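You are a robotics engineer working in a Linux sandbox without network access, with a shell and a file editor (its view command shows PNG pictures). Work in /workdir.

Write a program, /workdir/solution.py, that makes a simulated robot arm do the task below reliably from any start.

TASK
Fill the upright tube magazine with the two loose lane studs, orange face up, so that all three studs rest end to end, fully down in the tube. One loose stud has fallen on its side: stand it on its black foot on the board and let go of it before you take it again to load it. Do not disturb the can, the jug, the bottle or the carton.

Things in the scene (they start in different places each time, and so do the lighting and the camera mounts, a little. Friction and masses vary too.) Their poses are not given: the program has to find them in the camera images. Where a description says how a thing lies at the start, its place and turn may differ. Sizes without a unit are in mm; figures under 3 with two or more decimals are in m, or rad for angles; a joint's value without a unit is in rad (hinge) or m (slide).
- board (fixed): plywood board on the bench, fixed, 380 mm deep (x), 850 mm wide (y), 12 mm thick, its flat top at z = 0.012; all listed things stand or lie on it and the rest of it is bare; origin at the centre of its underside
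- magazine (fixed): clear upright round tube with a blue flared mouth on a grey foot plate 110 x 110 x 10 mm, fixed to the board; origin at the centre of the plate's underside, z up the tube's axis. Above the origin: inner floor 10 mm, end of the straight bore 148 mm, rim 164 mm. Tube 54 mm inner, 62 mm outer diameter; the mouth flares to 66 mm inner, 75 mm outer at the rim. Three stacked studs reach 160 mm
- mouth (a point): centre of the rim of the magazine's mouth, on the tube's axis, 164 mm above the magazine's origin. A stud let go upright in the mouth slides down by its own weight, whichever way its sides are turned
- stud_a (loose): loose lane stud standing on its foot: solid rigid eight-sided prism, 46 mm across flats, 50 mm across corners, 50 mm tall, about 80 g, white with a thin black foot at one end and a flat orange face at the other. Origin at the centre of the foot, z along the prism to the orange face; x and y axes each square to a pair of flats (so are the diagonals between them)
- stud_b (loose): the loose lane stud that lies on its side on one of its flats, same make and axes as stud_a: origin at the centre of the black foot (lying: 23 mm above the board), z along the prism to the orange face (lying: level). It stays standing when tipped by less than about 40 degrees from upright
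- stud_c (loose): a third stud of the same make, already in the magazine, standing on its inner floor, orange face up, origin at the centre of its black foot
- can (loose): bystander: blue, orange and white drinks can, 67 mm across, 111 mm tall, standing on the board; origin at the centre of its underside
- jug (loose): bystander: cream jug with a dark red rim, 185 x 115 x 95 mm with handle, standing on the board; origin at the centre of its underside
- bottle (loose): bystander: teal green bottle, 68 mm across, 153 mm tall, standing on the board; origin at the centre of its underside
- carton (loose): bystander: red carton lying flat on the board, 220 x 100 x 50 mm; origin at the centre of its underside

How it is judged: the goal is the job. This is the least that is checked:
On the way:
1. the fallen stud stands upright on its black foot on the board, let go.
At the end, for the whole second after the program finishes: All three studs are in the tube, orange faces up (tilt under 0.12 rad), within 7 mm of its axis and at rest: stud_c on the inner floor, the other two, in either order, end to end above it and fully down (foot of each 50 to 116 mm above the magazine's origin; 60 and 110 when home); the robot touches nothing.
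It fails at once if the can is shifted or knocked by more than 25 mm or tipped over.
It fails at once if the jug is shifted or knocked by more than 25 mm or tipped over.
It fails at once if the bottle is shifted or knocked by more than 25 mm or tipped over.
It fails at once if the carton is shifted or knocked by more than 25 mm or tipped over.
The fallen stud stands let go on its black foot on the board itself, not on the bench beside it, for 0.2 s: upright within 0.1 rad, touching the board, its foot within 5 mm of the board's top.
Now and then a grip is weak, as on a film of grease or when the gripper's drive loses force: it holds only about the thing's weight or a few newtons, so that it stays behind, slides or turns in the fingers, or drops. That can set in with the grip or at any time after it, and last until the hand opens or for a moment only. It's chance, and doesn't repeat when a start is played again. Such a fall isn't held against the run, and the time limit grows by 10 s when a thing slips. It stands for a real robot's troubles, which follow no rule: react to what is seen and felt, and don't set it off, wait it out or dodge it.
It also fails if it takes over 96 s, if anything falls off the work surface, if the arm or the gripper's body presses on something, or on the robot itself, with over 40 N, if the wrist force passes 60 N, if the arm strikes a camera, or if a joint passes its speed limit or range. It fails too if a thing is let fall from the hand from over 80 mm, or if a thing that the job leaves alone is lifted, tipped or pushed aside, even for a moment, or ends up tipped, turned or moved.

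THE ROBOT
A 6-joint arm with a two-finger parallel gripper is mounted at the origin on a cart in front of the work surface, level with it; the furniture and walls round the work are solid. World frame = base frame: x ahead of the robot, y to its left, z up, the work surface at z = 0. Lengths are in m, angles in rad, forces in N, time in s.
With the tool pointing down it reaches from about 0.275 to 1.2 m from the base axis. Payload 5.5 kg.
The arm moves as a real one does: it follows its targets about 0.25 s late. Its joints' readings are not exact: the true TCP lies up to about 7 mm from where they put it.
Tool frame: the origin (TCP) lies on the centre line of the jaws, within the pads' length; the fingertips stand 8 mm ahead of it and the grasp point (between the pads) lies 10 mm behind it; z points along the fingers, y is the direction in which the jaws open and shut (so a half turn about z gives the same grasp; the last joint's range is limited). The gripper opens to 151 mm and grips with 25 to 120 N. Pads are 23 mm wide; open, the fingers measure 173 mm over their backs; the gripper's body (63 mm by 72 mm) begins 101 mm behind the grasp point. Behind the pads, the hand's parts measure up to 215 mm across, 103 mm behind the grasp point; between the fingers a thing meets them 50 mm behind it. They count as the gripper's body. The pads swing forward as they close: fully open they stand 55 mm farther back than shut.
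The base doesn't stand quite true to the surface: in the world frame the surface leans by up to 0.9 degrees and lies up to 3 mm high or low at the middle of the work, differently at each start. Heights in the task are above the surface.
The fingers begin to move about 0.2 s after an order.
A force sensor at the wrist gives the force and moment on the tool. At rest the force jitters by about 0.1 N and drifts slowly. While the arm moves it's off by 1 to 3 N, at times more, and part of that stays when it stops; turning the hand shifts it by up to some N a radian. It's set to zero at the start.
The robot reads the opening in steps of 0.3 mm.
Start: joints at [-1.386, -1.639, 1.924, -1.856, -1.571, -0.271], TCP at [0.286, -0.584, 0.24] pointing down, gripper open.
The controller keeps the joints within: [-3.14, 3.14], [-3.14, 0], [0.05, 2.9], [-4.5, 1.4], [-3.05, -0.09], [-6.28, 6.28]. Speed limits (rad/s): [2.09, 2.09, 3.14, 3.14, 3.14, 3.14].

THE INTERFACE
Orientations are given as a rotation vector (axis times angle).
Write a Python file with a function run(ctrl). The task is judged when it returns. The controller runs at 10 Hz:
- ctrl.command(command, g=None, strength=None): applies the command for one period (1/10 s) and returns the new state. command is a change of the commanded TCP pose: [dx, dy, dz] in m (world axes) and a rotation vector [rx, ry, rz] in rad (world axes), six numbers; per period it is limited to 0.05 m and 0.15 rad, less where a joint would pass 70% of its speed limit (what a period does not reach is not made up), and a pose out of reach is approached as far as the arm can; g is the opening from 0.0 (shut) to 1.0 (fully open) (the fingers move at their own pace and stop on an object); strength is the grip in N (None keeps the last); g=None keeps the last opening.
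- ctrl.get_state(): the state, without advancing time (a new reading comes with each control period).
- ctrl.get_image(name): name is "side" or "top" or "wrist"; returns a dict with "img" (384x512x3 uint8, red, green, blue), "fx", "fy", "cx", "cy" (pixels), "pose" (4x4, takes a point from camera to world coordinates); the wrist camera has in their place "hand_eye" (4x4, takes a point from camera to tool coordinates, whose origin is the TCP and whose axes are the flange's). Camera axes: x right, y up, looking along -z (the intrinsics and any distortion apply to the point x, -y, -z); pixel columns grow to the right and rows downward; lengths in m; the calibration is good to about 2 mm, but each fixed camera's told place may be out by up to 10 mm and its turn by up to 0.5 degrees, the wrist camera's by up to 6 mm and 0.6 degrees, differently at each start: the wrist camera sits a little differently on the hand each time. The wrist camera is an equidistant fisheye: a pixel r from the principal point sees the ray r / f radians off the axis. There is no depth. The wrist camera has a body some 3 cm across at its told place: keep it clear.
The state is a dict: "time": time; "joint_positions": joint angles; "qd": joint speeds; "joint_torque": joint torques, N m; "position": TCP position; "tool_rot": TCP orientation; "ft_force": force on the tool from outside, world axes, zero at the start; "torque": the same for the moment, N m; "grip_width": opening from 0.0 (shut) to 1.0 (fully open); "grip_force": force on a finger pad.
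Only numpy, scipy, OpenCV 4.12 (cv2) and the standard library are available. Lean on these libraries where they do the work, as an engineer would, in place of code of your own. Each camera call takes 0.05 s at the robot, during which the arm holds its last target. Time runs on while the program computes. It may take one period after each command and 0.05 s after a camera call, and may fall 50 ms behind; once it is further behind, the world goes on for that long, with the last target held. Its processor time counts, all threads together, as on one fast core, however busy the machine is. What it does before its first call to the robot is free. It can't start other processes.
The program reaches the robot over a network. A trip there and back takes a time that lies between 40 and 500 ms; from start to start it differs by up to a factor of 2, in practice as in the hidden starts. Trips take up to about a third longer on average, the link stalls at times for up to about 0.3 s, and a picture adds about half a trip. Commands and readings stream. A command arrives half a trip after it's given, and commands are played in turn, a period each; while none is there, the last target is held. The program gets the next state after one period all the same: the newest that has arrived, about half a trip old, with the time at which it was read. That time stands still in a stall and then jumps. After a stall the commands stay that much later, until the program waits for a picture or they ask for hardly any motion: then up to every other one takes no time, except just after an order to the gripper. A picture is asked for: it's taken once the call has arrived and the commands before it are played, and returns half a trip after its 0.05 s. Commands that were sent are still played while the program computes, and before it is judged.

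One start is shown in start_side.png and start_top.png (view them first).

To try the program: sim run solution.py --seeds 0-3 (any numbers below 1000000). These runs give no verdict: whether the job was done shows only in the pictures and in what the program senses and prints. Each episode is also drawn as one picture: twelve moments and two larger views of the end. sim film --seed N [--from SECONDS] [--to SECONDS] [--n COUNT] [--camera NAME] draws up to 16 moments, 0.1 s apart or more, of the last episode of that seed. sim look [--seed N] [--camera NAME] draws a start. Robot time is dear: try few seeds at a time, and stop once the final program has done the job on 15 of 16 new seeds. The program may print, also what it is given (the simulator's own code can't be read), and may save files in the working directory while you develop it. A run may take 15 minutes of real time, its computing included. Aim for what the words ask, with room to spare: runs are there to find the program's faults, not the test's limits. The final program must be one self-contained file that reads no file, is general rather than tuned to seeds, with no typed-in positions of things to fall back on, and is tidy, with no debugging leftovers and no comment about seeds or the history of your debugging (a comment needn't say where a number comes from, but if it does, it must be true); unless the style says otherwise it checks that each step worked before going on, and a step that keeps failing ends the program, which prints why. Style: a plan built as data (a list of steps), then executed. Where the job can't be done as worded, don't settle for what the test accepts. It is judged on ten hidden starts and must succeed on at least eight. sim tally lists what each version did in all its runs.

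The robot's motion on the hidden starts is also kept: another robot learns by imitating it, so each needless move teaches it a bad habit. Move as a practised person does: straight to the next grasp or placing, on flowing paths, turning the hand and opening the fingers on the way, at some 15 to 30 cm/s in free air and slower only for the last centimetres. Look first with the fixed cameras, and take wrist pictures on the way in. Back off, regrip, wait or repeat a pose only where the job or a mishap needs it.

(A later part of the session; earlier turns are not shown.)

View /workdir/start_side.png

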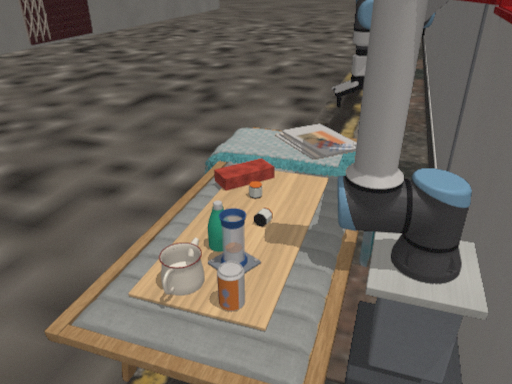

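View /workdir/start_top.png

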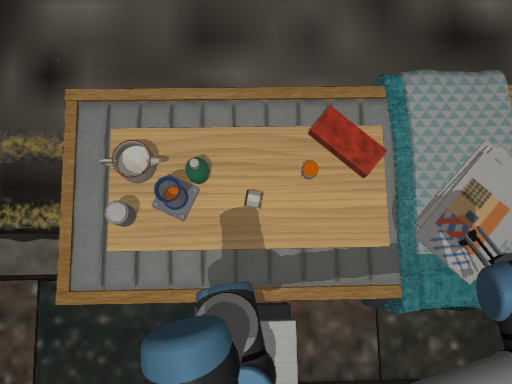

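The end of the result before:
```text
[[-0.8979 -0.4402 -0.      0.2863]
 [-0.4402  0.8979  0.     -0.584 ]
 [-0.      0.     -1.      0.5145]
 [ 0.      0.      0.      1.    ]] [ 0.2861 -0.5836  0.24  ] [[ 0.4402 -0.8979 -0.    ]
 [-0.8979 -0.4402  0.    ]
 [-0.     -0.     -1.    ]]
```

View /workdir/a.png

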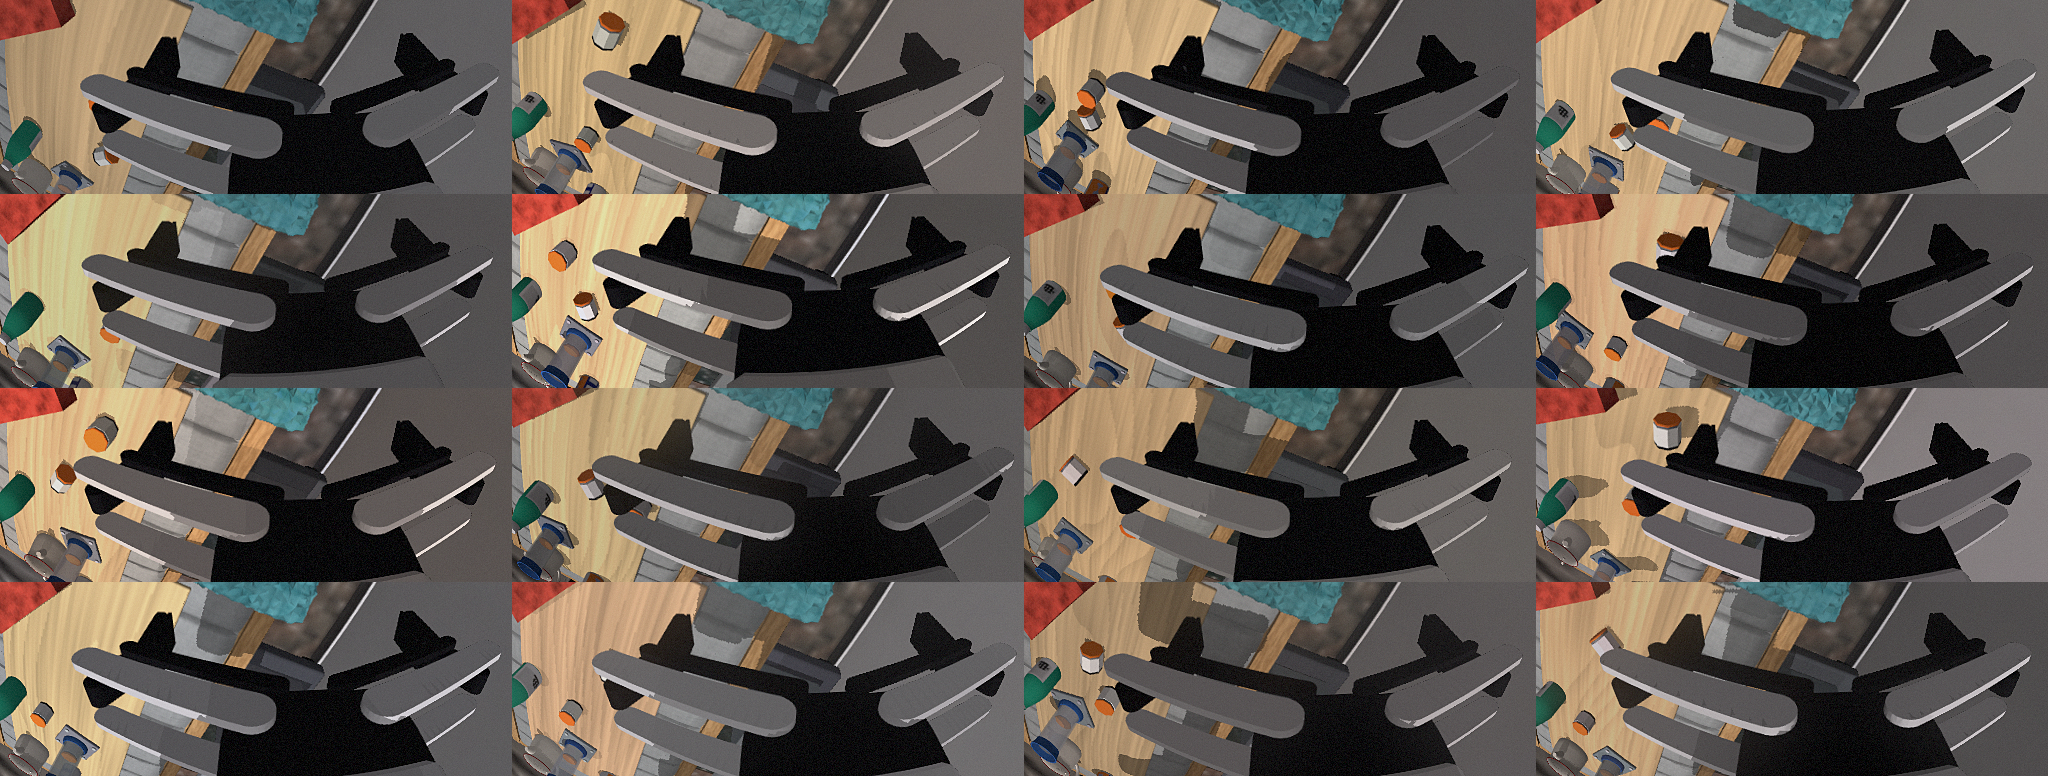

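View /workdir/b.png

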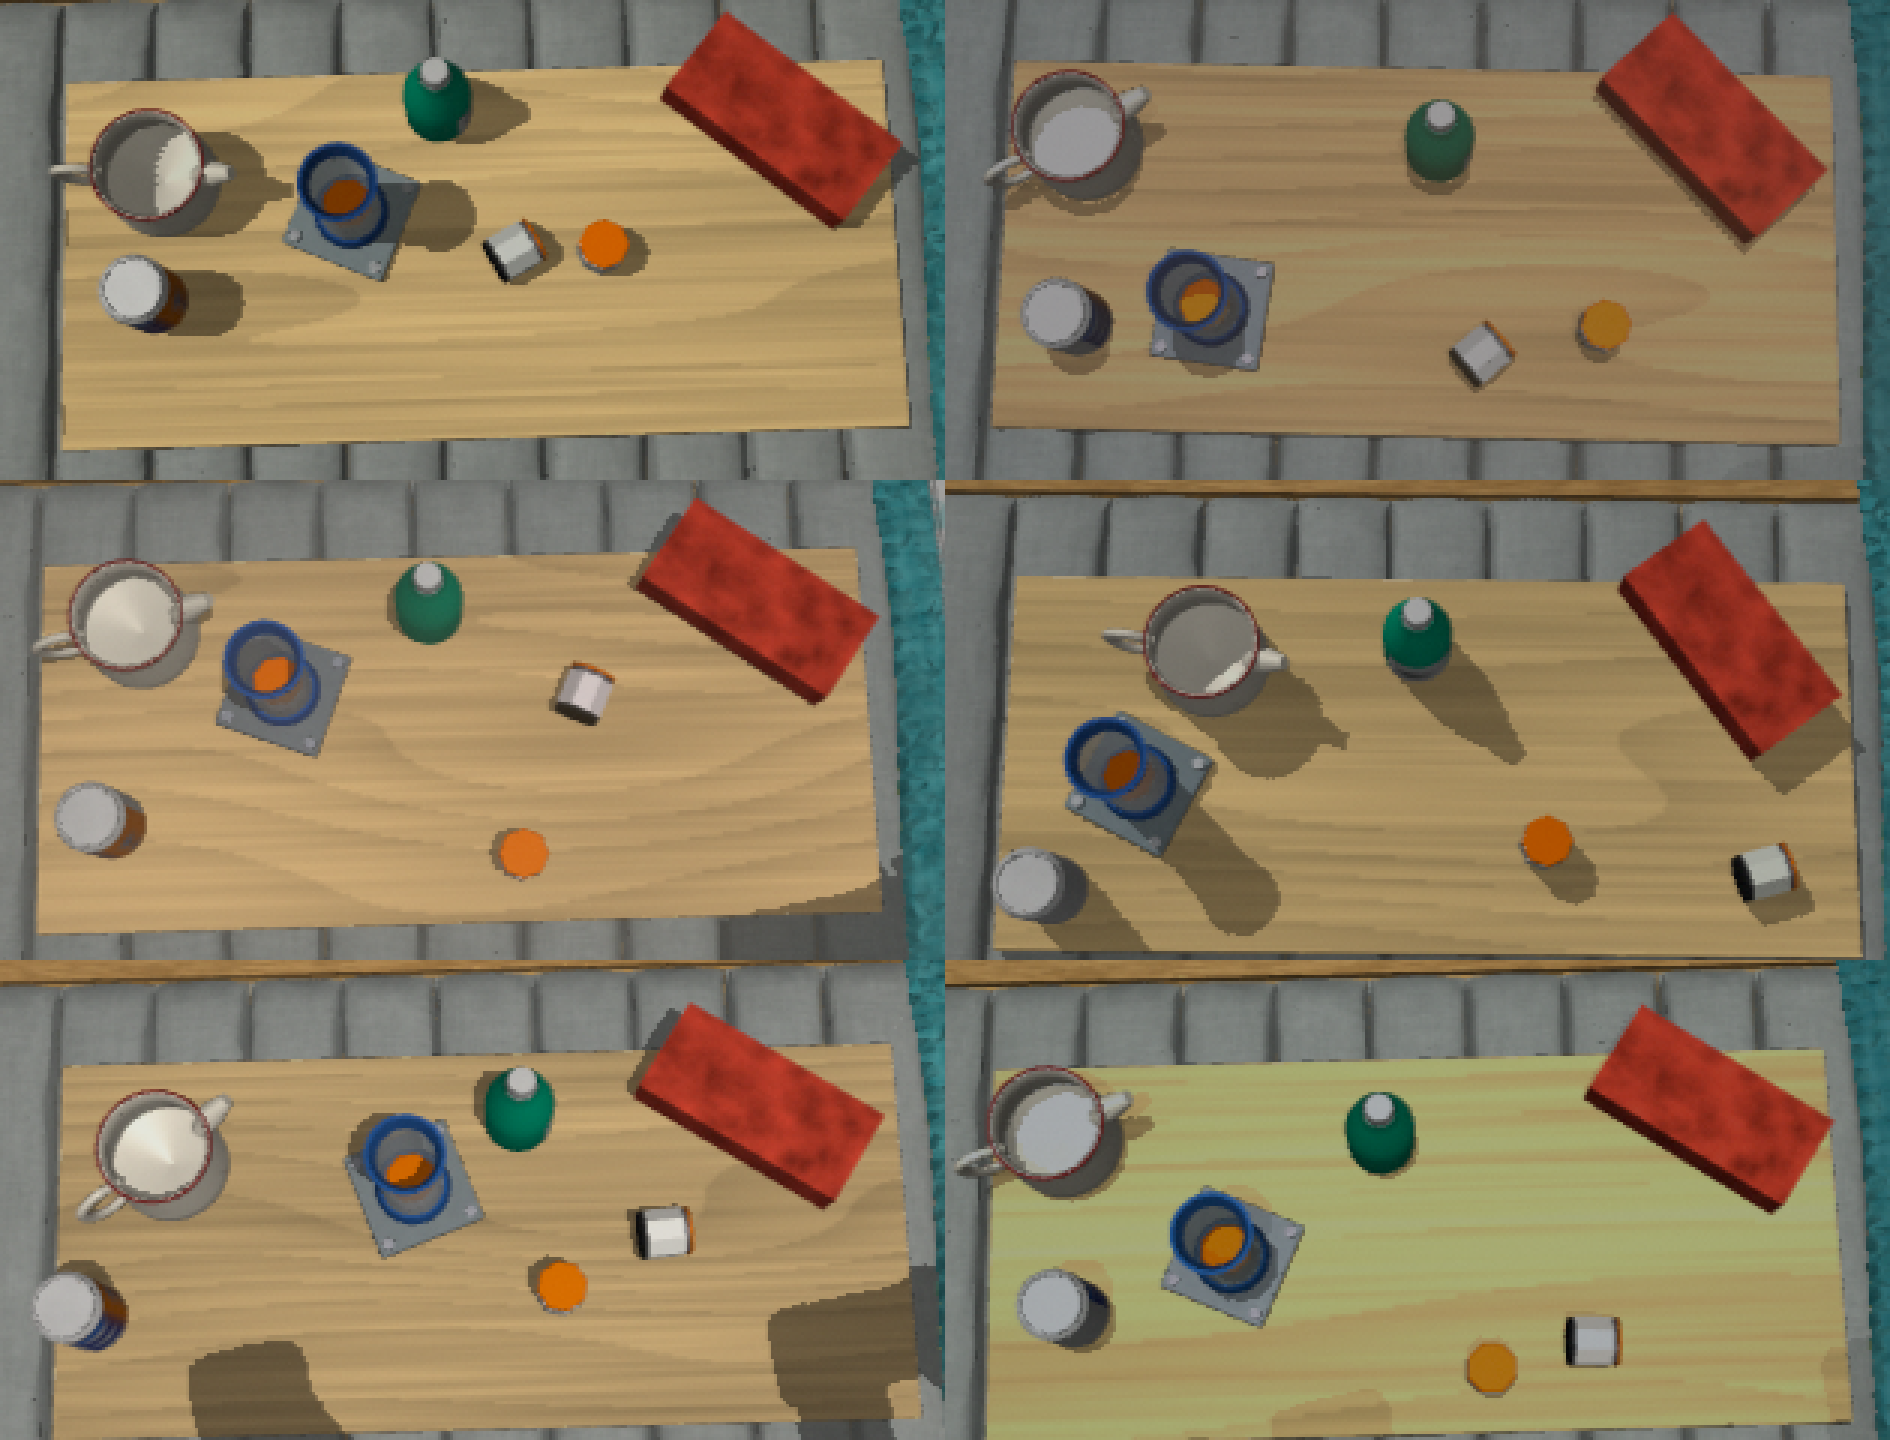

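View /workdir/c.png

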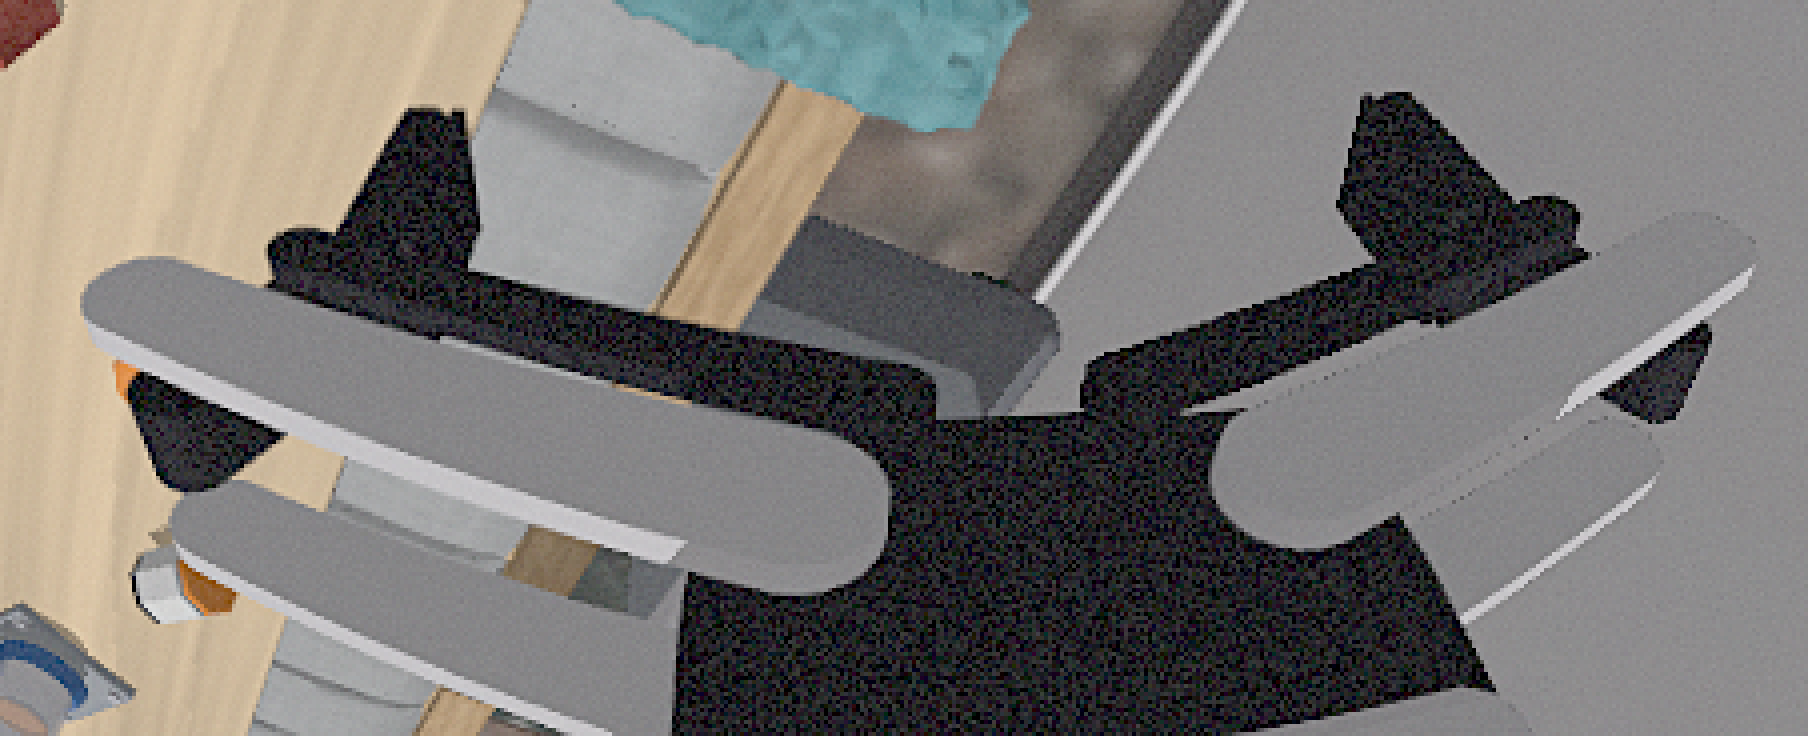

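```bash
cd /workdir; cat > explore.py <<'E'
import numpy as np, cv2, pickle, time
from scipy.spatial.transform import Rotation as R
def down(yaw,tilt=0): return R.from_euler('ZY',[yaw,tilt])*R.from_euler('x',np.pi)
def run(ctrl):
    s=ctrl.get_state(); log=[]; pics=[]
    C={'p':s['position'].copy(),'r':R.from_rotvec(s['tool_rot'])}
    def pic(tag,n='wrist'):
        s0=ctrl.get_state(); im=ctrl.get_image(n); pics.append((tag,im,s0,ctrl.get_state())); return im
    def step(p,r,g=None,f=None):
        s=ctrl.command(np.r_[p-C['p'],(r*C['r'].inv()).as_rotvec()],g,f); C['p']=p;C['r']=r; log.append((p,r.as_rotvec(),g,s))
    def go(p,r,T,g=None,hold=6,f=None):
        p0,r0=C['p'],C['r']; n=int(T*10); w=(r*r0.inv()).as_rotvec()
        for i in range(1,n+1):
            u=.5-.5*np.cos(np.pi*i/n); step(p0+(np.array(p)-p0)*u,R.from_rotvec(w*u)*r0,g,f)
        for i in range(hold): step(C['p'],C['r'],g,f)
    top=pic('top','top'); pic('start')
    def bp(uv,z):
        d=top['pose'][:3,:3]@[(uv[0]-top['cx'])/top['fx'],-(uv[1]-top['cy'])/top['fy'],-1];o=top['pose'][:3,3]
        return o+d*(z-o[2])/d[2]
    a=bp((70+337/1.35-.1,80+195/1.35-.1),.062); b=bp((70+248/1.35,80+210/1.35),.035); m=bp((70+129/1.35,80+158/1.35),.176)
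    print(a,b,m); Z=np.array([0,0,1.])
    r=down(-1.2)
    go(a+.12*Z,r,2.5); pic('a120')
    go(a+.12*Z,r,0,g=0,hold=20); pic('shut')
    go(a+.06*Z,r,.8,g=.5); pic('a60')
    go(a+.02*Z,r,.8); pic('a20')
    go(a-.010*Z,r,.8); pic('a0')
    go(C['p'],r,0,g=0,hold=12,f=40); pic('grip'); pic('gs','side')
    go(a+.2*Z,r,1.3); pic('lift')
    go(m+.09*Z,r,2); pic('m90')
    go(m+.058*Z,r,.6); pic('m58'); pic('ms','side'); pic('mt','top')
    go(a+.2*Z,r,2,hold=0); go(a-.007*Z,r,1.5); go(C['p'],r,0,g=.5,hold=8)
    go(a+.15*Z,r,1,hold=0)
    r=down(-2.2,.785); go(b-.09*r.apply(Z),r,2); pic('b90'); pic('bs','side')
    go(b-.05*r.apply(Z),r,1); pic('b50')
    pickle.dump((log,pics),open('d/ex.pkl','wb'))
E
sim run explore.py --seeds 0; cat > t2.py <<'E'
import pickle,cv2,numpy as np
np.set_printoptions(precision=2,suppress=True,linewidth=200)
log,pics=pickle.load(open('d/ex.pkl','rb'))
t=[p[1]['img'][...,::-1] for p in pics]
print([(p[0],round(p[2]['time'],3),round(p[3]['time'],3)) for p in pics])
cv2.imwrite('a.png',np.vstack([np.hstack(t[i:i+4]) for i in range(0,16,4)]))
for p,r,g,s in log[:150]: print(round(s['time'],3),p*1e3,(s['position']-p)*1e3,g,round(s['grip_width']*151,1),round(s['grip_force'],1),s['ft_force'])
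E
python3 t2.py
```

View /workdir/a.png

```text
seed 0: ran (30.54 s)
  peaks (forces smoothed over 0.04 s; joint_speed as a share of its limit): {'wrist_N': 10.86, 'joint_speed': 0.33}
  printed:
    [ 0.46091058 -0.19907546  0.062     ] [ 0.43038451 -0.00970829  0.035     ] [0.52506614 0.2252644  0.176     ]
seed 0 drawn, picture: /workdir/pics/film_19_0.png
1 run
[('top', 0.0, 0.125), ('start', 0.125, 0.267), ('a120', 3.375, 3.55), ('shut', 5.55, 5.717), ('a60', 7.117, 7.275), ('a20', 8.675, 8.833), ('a0', 10.233, 10.458), ('grip', 11.658, 11.825), ('gs', 11.825, 11.975), ('lift', 13.875, 14.033), ('m90', 16.633, 16.817), ('m58', 18.017, 18.175), ('ms', 18.175, 18.325), ('mt', 18.325, 18.475), ('b90', 26.917, 27.25), ('bs', 27.25, 27.408), ('b50', 29.008, 29.2)]
0.375 [ 286.79 -582.13  239.77] [-0.68 -1.53  0.24] None 150.9 0.0 [-0.03 -0.04  0.12]
0.475 [ 288.85 -577.61  239.09] [-2.66 -5.97  0.93] None 150.9 0.0 [ 0.03 -0.21 -0.15]
0.575 [ 292.24 -570.14  237.96] [ -5.79 -12.8    1.95] None 150.9 0.0 [-0.5   0.05 -0.48]
0.675 [ 296.92 -559.86  236.41] [ -9.49 -20.92   3.15] None 150.9 0.0 [-0.96 -0.24  0.22]
0.775 [ 302.8  -546.92  234.46] [-13.4  -29.55   4.47] None 150.9 0.0 [-1.31 -0.18  0.48]
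0.875 [ 309.79 -531.53  232.14] [-17.2  -38.06   5.75] None 150.9 0.0 [-0.51 -0.73 -0.35]
0.975 [ 317.79 -513.93  229.48] [-20.83 -46.23   7.02] None 150.9 0.0 [-1.36 -0.77 -0.43]
1.075 [ 326.67 -494.39  226.54] [-24.11 -53.71   8.17] None 150.9 0.0 [-0.53  0.48  0.24]
1.175 [ 336.29 -473.23  223.35] [-27.03 -60.45   9.25] None 150.9 0.0 [-0.22 -1.12  0.18]
1.275 [ 346.5  -450.78  219.96] [-29.49 -66.22  10.15] None 150.9 0.0 [-1.05 -0.45  0.2 ]
1.375 [ 357.13 -427.39  216.43] [-31.43 -70.96  10.93] None 150.9 0.0 [-0.55  1.25 -1.47]
1.475 [ 368.02 -403.44  212.82] [-32.91 -74.59  11.51] None 150.9 0.0 [-0.21  0.1   0.35]
1.575 [ 379.   -379.29  209.18] [-33.84 -77.05  11.91] None 150.9 0.0 [-1.05  0.3  -0.15]
1.675 [ 389.89 -355.33  205.56] [-34.25 -78.31  12.07] None 150.9 0.0 [-0.56 -0.7  -0.24]
1.767 [ 400.52 -331.94  202.04] [-35.02 -80.28  12.35] None 150.9 0.0 [-0.61  2.05 -1.24]
1.875 [ 410.72 -309.49  198.65] [-33.48 -77.13  11.86] None 150.9 0.0 [ 0.41 -0.06 -0.11]
1.975 [ 420.34 -288.33  195.46] [-32.33 -74.67  11.43] None 150.9 0.0 [-0.03 -0.79 -0.09]
2.075 [ 429.22 -268.79  192.51] [-30.7  -71.1   10.86] None 150.9 0.0 [-0.28  0.   -0.48]
2.175 [ 437.22 -251.19  189.86] [-28.6  -66.41  10.15] None 150.9 0.0 [-1.39  0.44 -0.1 ]
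2.275 [ 444.22 -235.8   187.54] [-26.1  -60.59   9.19] None 150.9 0.0 [0.77 0.99 0.53]
2.375 [ 450.1  -222.86  185.59] [-23.18 -53.85   8.16] None 150.9 0.0 [-1.19 -0.07 -0.23]
2.475 [ 454.77 -212.58  184.04] [-19.92 -46.26   6.98] None 150.9 0.0 [-0.65  0.87 -0.32]
2.575 [ 458.16 -205.12  182.91] [-16.34 -37.94   5.7 ] None 150.9 0.0 [-0.43  0.21  0.29]
2.675 [ 460.22 -200.59  182.23] [-12.49 -29.01   4.36] None 150.9 0.0 [ 0.36  0.93 -0.62]
2.775 [ 460.91 -199.08  182.  ] [ -8.41 -19.6    2.95] None 150.9 0.0 [ 0.75  1.16 -1.48]
2.875 [ 460.91 -199.08  182.  ] [ -4.88 -11.41   1.72] None 150.9 0.0 [ 0.3   0.02 -0.3 ]
2.975 [ 460.91 -199.08  182.  ] [-2.55 -6.02  0.91] None 150.9 0.0 [ 0.43  0.52 -0.12]
3.067 [ 460.91 -199.08  182.  ] [-1.36 -3.16  0.47] None 150.9 0.0 [ 0.49  0.72 -0.3 ]
3.175 [ 460.91 -199.08  182.  ] [-0.59 -1.42  0.21] None 150.9 0.0 [ 0.11 -0.02 -0.64]
3.275 [ 460.91 -199.08  182.  ] [-0.28 -0.68  0.11] None 150.9 0.0 [ 0.17  0.   -0.08]
3.375 [ 460.91 -199.08  182.  ] [-0.14 -0.32  0.05] None 150.9 0.0 [-0.16 -0.25 -0.19]
3.65 [ 460.91 -199.08  182.  ] [-0.   -0.07  0.04] 0 150.9 0.0 [-0.28  0.04 -0.1 ]
3.75 [ 460.91 -199.08  182.  ] [ 0.01 -0.03  0.01] 0 150.9 0.0 [-0.17  0.01 -0.3 ]
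3.85 [ 460.91 -199.08  182.  ] [ 0.02 -0.02  0.03] 0 148.1 0.0 [-0.25 -0.02 -0.14]
3.942 [ 460.91 -199.08  182.  ] [ 0.01 -0.01  0.02] 0 137.7 0.0 [-0.29  0.09 -0.28]
4.042 [ 460.91 -199.08  182.  ] [ 0.   -0.01  0.01] 0 123.2 0.0 [-0.2   0.09 -0.12]
4.15 [ 460.91 -199.08  182.  ] [ 0.02 -0.01  0.01] 0 103.4 0.0 [-0.42  0.16 -0.11]
4.25 [ 460.91 -199.08  182.  ] [ 0. -0. -0.] 0 83.5 0.0 [-0.21  0.04 -0.38]
4.35 [ 460.91 -199.08  182.  ] [ 0.01 -0.02  0.01] 0 67.3 0.0 [-0.21 -0.07 -0.23]
4.45 [ 460.91 -199.08  182.  ] [ 0.03 -0.01  0.03] 0 51.1 0.0 [-0.23  0.06 -0.29]
4.55 [ 460.91 -199.08  182.  ] [ 0.01 -0.02 -0.  ] 0 35.2 0.0 [-0.2   0.05 -0.15]
4.65 [ 460.91 -199.08  182.  ] [0.02 0.   0.02] 0 19.3 0.0 [-0.18  0.1  -0.22]
4.75 [ 460.91 -199.08  182.  ] [ 0. -0.  0.] 0 3.1 0.0 [-0.23 -0.09 -0.03]
4.85 [ 460.91 -199.08  182.  ] [0.01 0.01 0.01] 0 0.0 0.0 [-0.24 -0.1  -0.2 ]
4.95 [ 460.91 -199.08  182.  ] [ 0.01 -0.03  0.02] 0 0.0 0.0 [-0.21  0.08 -0.16]
5.05 [ 460.91 -199.08  182.  ] [0.01 0.01 0.  ] 0 0.0 0.0 [-0.37 -0.01 -0.08]
5.15 [ 460.91 -199.08  182.  ] [ 0.01 -0.02  0.01] 0 -0.0 0.0 [-0.33  0.03 -0.18]
5.25 [ 460.91 -199.08  182.  ] [-0.   -0.01 -0.  ] 0 0.0 0.0 [-0.36 -0.15 -0.15]
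5.35 [ 460.91 -199.08  182.  ] [ 0.02 -0.01  0.02] 0 -0.0 0.0 [-0.18  0.15  0.08]
5.45 [ 460.91 -199.08  182.  ] [0.02 0.   0.01] 0 -0.0 0.0 [-0.27  0.03 -0.09]
5.55 [ 460.91 -199.08  182.  ] [ 0.01 -0.03  0.02] 0 0.0 0.0 [-0.22 -0.07  0.02]
5.817 [ 460.91 -199.08  179.72] [ 0.   -0.02  2.29] 0.5 0.0 0.0 [-0.13  0.08 -0.12]
5.917 [ 460.91 -199.08  173.21] [ 0.04 -0.03  8.6 ] 0.5 0.0 0.0 [-0.02 -0.16  0.24]
6.017 [ 460.91 -199.08  163.48] [ 0.07 -0.09 17.09] 0.5 3.9 0.0 [-0.24  0.33  0.47]
6.117 [ 460.91 -199.08  152.  ] [ 0.14 -0.13 25.11] 0.5 19.6 0.0 [-0.35  0.54  0.3 ]
6.217 [ 460.91 -199.08  140.52] [ 0.19 -0.18 30.3 ] 0.5 35.8 0.0 [-0.09 -1.38  0.88]
6.317 [ 460.91 -199.08  130.79] [ 0.23 -0.21 31.47] 0.5 51.7 0.0 [-1.13 -0.4   1.2 ]
6.417 [ 460.91 -199.08  124.28] [ 0.23 -0.21 28.03] 0.5 67.6 0.0 [-1.42  0.34 -0.39]
6.517 [ 460.91 -199.08  122.  ] [ 0.17 -0.17 20.46] 0.5 75.4 0.0 [-1.36 -0.77 -0.85]
6.617 [ 460.91 -199.08  122.  ] [ 0.07 -0.07 12.09] 0.5 75.4 0.0 [-0.39  0.45 -0.44]
6.717 [ 460.91 -199.08  122.  ] [ 0.01 -0.02  6.41] 0.5 75.4 0.0 [ 0.42 -0.03 -0.1 ]
6.817 [ 460.91 -199.08  122.  ] [-0.04  0.01  3.13] 0.5 75.4 0.0 [-0.3   0.08 -0.61]
6.908 [ 460.91 -199.08  122.  ] [-0.01  0.02  1.59] 0.5 75.4 0.0 [-0.62  0.63  0.07]
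7.017 [ 460.91 -199.08  122.  ] [-0.01  0.02  0.7 ] 0.5 75.4 0.0 [-0.46  0.28 -0.09]
7.117 [ 460.91 -199.08  122.  ] [ 0.01 -0.01  0.35] 0.5 75.4 0.0 [-0.46  0.42 -0.01]
7.375 [ 460.91 -199.08  120.48] [ 0.02 -0.    1.57] None 75.4 0.0 [-0.1   0.38 -0.12]
7.475 [ 460.91 -199.08  116.14] [ 0.03 -0.02  5.78] None 75.4 0.0 [-0.21  0.4  -0.09]
7.575 [ 460.91 -199.08  109.65] [ 0.07 -0.06 11.46] None 75.4 0.0 [ 0.13  0.58 -0.17]
7.675 [ 460.91 -199.08  102.  ] [ 0.1  -0.09 16.76] None 75.4 0.0 [-0.45  0.45  0.12]
7.775 [ 460.91 -199.08   94.35] [ 0.12 -0.09 20.23] None 75.4 0.0 [-0.01  0.66  0.14]
7.867 [ 460.91 -199.08   87.86] [ 0.15 -0.14 21.49] None 75.4 0.0 [0.32 0.26 0.79]
7.975 [ 460.91 -199.08   83.52] [ 0.12 -0.13 18.7 ] None 75.4 0.0 [-0.71 -0.15 -0.1 ]
8.075 [ 460.91 -199.08   82.  ] [ 0.09 -0.09 13.66] None 75.4 0.0 [ 0.06  1.02 -0.34]
8.175 [ 460.91 -199.08   82.  ] [ 0.04 -0.06  8.15] None 75.4 0.0 [-0.64  0.6  -0.14]
8.267 [ 460.91 -199.08   82.  ] [-0.03  0.01  4.51] None 75.4 0.0 [-0.13  0.08 -0.37]
8.375 [ 460.91 -199.08   82.  ] [-0.04  0.02  2.1 ] None 75.4 0.0 [-0.39 -0.46 -0.09]
8.475 [ 460.91 -199.08   82.  ] [-0.01 -0.    1.  ] None 75.4 0.0 [-0.41 -0.11  0.28]
8.575 [ 460.91 -199.08   82.  ] [ 0.01 -0.01  0.5 ] None 75.4 0.0 [-0.14  0.01 -0.04]
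8.675 [ 460.91 -199.08   82.  ] [-0.   -0.02  0.24] None 75.4 0.0 [-0.21 -0.05 -0.01]
8.933 [ 460.91 -199.08   80.86] [ 0.01 -0.01  1.18] None 75.4 0.0 [-0.33  0.08  0.06]
9.033 [ 460.91 -199.08   77.61] [ 0.02 -0.03  4.34] None 75.4 0.0 [-0.2  -0.12  0.47]
9.133 [ 460.91 -199.08   72.74] [ 0.07 -0.06  8.6 ] None 75.4 0.0 [-0.18 -0.1   0.5 ]
9.233 [ 460.91 -199.08   67.  ] [ 0.09 -0.06 12.58] None 75.4 0.0 [-0.39  0.12  0.26]
9.333 [ 460.91 -199.08   61.26] [ 0.11 -0.1  15.2 ] None 75.4 0.0 [0.32 0.11 0.1 ]
9.433 [ 460.91 -199.08   56.39] [ 0.09 -0.09 15.74] None 75.4 0.0 [-0.32  0.41  0.53]
9.533 [ 460.91 -199.08   53.14] [ 0.08 -0.08 14.03] None 75.4 0.0 [ 0.37  0.03 -0.4 ]
9.633 [ 460.91 -199.08   52.  ] [ 0.02 -0.02 10.48] None 75.4 0.0 [ 0.53 -0.32 -0.01]
9.725 [ 460.91 -199.08   52.  ] [-0.01 -0.01  7.1 ] None 75.4 0.0 [-0.27 -0.25 -0.56]
9.833 [ 460.91 -199.08   52.  ] [-0.01  0.    3.92] None 75.4 0.0 [0.06 0.09 0.18]
9.933 [ 460.91 -199.08   52.  ] [-0.03  0.    2.01] None 75.4 0.0 [-0.47  0.12  0.08]
10.033 [ 460.91 -199.08   52.  ] [-0.02 -0.01  1.  ] None 75.4 0.0 [-0.24  0.22 -0.15]
10.133 [ 460.91 -199.08   52.  ] [-0.   -0.    0.46] None 75.4 0.0 [ 0.03  0.07 -0.02]
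10.233 [ 460.91 -199.08   52.  ] [-0.01  0.01  0.21] None 75.4 0.0 [-0.27  0.08  0.22]
10.558 [ 460.91 -199.08   52.  ] [-0.   -0.01  0.02] 0 75.4 0.0 [-0.19  0.07  0.39]
10.658 [ 460.91 -199.08   52.  ] [ 0.01 -0.02  0.02] 0 75.4 0.0 [ 0.08 -0.11  0.28]
10.758 [ 460.91 -199.08   52.  ] [ 0.02 -0.01  0.03] 0 71.8 0.0 [-0.11 -0.11  0.14]
10.858 [ 460.91 -199.08   52.  ] [ 0.01 -0.01  0.02] 0 55.9 0.0 [-0.03 -0.01  0.21]
10.958 [ 460.91 -199.08   52.  ] [ 0.44 -0.35  0.48] 0 45.0 41.0 [-1.11  1.25  5.82]
11.058 [ 460.91 -199.08   52.  ] [ 0.42 -0.34  0.47] 0 45.0 41.1 [-0.6   0.61  6.69]
11.158 [ 460.91 -199.08   52.  ] [ 0.42 -0.34  0.47] 0 45.0 41.1 [-0.77  0.73  6.74]
11.258 [ 460.91 -199.08   52.  ] [ 0.4  -0.34  0.46] 0 45.0 41.1 [-0.71  0.64  6.71]
11.358 [ 460.91 -199.08   52.  ] [ 0.41 -0.35  0.46] 0 45.0 41.1 [-0.73  0.78  6.67]
11.458 [ 460.91 -199.08   52.  ] [ 0.42 -0.35  0.47] 0 45.0 41.1 [-0.53  0.7   6.78]
11.558 [ 460.91 -199.08   52.  ] [ 0.42 -0.36  0.48] 0 45.0 41.1 [-0.71  0.68  6.8 ]
11.658 [ 460.91 -199.08   52.  ] [ 0.39 -0.34  0.45] 0 45.0 41.1 [-0.66  0.69  6.77]
12.067 [ 460.91 -199.08   55.05] [ 0.4  -0.36 -2.58] None 45.0 41.1 [-0.52  0.62  6.73]
12.175 [ 460.91 -199.08   64.03] [  0.24  -0.2  -11.43] None 45.0 41.1 [ 0.1  -0.12 -1.18]
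12.275 [ 460.91 -199.08   78.41] [ -0.13   0.11 -24.48] None 45.0 41.2 [-0.6   0.87 -1.97]
12.367 [ 460.91 -199.08   97.35] [ -0.17   0.14 -39.2 ] None 45.0 41.2 [-0.27  0.73 -2.37]
12.475 [ 460.91 -199.08  119.77] [ -0.11   0.08 -52.02] None 45.0 41.2 [-0.76  0.79 -1.39]
12.575 [ 460.91 -199.08  144.34] [  0.09  -0.09 -63.09] None 45.0 41.2 [ 0.    1.54 -2.11]
12.675 [ 460.91 -199.08  169.66] [  0.38  -0.35 -70.83] None 45.0 41.2 [-0.72 -0.41 -2.26]
12.775 [ 460.91 -199.08  194.23] [  0.65  -0.63 -74.62] None 45.0 41.2 [ 0.05  0.61 -2.61]
12.875 [ 460.91 -199.08  216.65] [  0.89  -0.85 -74.16] None 45.0 41.2 [-0.74  0.29 -1.26]
12.967 [ 460.91 -199.08  235.59] [  1.05  -0.99 -71.32] None 45.0 41.2 [ 0.94 -0.24  0.4 ]
13.075 [ 460.91 -199.08  249.97] [  1.08  -1.04 -60.52] None 45.0 41.2 [ 1.15  0.58 -0.58]
13.175 [ 460.91 -199.08  258.95] [  1.    -0.96 -48.2 ] None 45.0 41.2 [-0.05  0.33  0.36]
13.275 [ 460.91 -199.08  262.  ] [  0.85  -0.8  -33.07] None 45.0 41.2 [-0.77  0.64 -1.67]
13.375 [ 460.91 -199.08  262.  ] [  0.67  -0.61 -19.08] None 45.0 41.2 [-0.13  1.02 -0.73]
13.475 [ 460.91 -199.08  262.  ] [ 0.43 -0.42 -9.93] None 45.0 41.2 [-0.96  0.56  0.13]
13.575 [ 460.91 -199.08  262.  ] [ 0.26 -0.25 -4.88] None 45.0 41.2 [-0.09  0.   -1.04]
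13.675 [ 460.91 -199.08  262.  ] [ 0.12 -0.1  -2.37] None 45.0 41.2 [ 0.08 -0.03 -0.89]
13.775 [ 460.91 -199.08  262.  ] [ 0.04 -0.03 -1.15] None 45.0 41.2 [ 0.09 -0.12 -0.98]
13.875 [ 460.91 -199.08  262.  ] [ 0.03 -0.03 -0.57] None 45.0 41.2 [-0.13  0.18 -1.09]
14.133 [ 461.31 -196.46  262.02] [-0.44 -2.58 -0.18] None 45.0 41.2 [-0.09  0.3  -1.19]
14.225 [ 462.48 -188.69  262.1 ] [ -1.57 -10.13  -0.23] None 45.0 41.2 [-0.14  0.26 -1.16]
14.333 [ 464.41 -175.95  262.22] [ -3.23 -21.19  -0.3 ] None 45.0 41.2 [-0.28 -0.39 -0.82]
14.433 [ 467.04 -158.55  262.38] [ -5.17 -34.28  -0.43] None 45.0 41.2 [-0.36 -0.64 -1.87]
14.533 [ 470.31 -136.93  262.59] [ -7.17 -47.87  -0.56] None 45.0 41.2 [ 0.02 -0.4  -0.64]
14.633 [ 474.13 -111.62  262.82] [ -8.93 -60.91  -0.68] None 45.0 41.2 [-0.13 -1.29 -1.6 ]
14.733 [478.43 -83.23 263.09] [-10.44 -72.74  -0.75] None 45.0 41.2 [-0.71 -1.36 -0.67]
14.833 [483.08 -52.47 263.38] [-11.62 -82.85  -0.86] None 45.0 41.2 [-1.4  -0.42 -1.97]
14.933 [487.97 -20.1  263.69] [-12.48 -91.06  -0.9 ] None 45.0 41.2 [-0.38 -0.98 -1.53]
15.033 [492.99  13.09 264.  ] [-12.97 -97.05  -0.96] None 45.0 41.2 [-0.68 -1.21 -1.16]
15.133 [498.01  46.29 264.31] [ -13.2  -100.7    -0.99] None 45.0 41.2 [-2.8   0.32 -1.42]
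15.233 [502.9   78.66 264.62] [ -13.1  -101.94   -1.  ] None 45.0 41.2 [ 0.63  0.78 -2.01]
15.333 [507.55 109.42 264.91] [ -12.74 -100.66   -0.92] None 45.0 41.2 [-1.42  0.55 -2.89]
15.433 [511.84 137.8  265.18] [-12.12 -96.96  -0.87] None 45.0 41.2 [ 0.66 -0.34 -1.42]
15.533 [515.67 163.12 265.41] [-11.24 -90.82  -0.73] None 45.0 41.2 [-0.8  -0.42 -1.42]
15.625 [518.94 184.74 265.62] [-10.49 -84.86  -0.62] None 45.0 41.2 [ 2.27  0.56 -0.73]
15.733 [521.57 202.14 265.78] [ -8.83 -71.92  -0.46] None 45.0 41.2 [ 2.03  0.8  -0.33]
15.833 [523.5  214.88 265.9 ] [ -7.31 -59.6   -0.38] None 45.0 41.2 [ 0.94  1.23 -0.91]
15.933 [524.67 222.65 265.98] [ -5.6  -45.79  -0.25] None 45.0 41.2 [ 0.22  0.89 -1.94]
16.033 [525.07 225.26 266.  ] [ -3.74 -30.84  -0.19] None 45.0 41.2 [ 1.    0.58 -0.63]
16.133 [525.07 225.26 266.  ] [ -2.11 -17.74  -0.12] None 45.0 41.2 [ 0.3   0.93 -1.7 ]
16.233 [525.07 225.26 266.  ] [-1.11 -9.27 -0.07] None 45.0 41.2 [ 0.    0.61 -1.29]
16.333 [525.07 225.26 266.  ] [-0.58 -4.57 -0.1 ] None 45.0 41.2 [-0.16  0.44 -0.82]
16.4 [525.07 225.26 266.  ] [-0.37 -2.8  -0.09] None 45.0 41.2 [-0.94 -0.13 -0.87]
16.533 [525.07 225.26 266.  ] [-0.17 -1.05 -0.1 ] None 45.0 41.2 [-0.12  0.34 -1.06]
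16.633 [525.07 225.26 266.  ] [-0.13 -0.49 -0.11] None 45.0 41.2 [ 0.02  0.24 -1.22]
```

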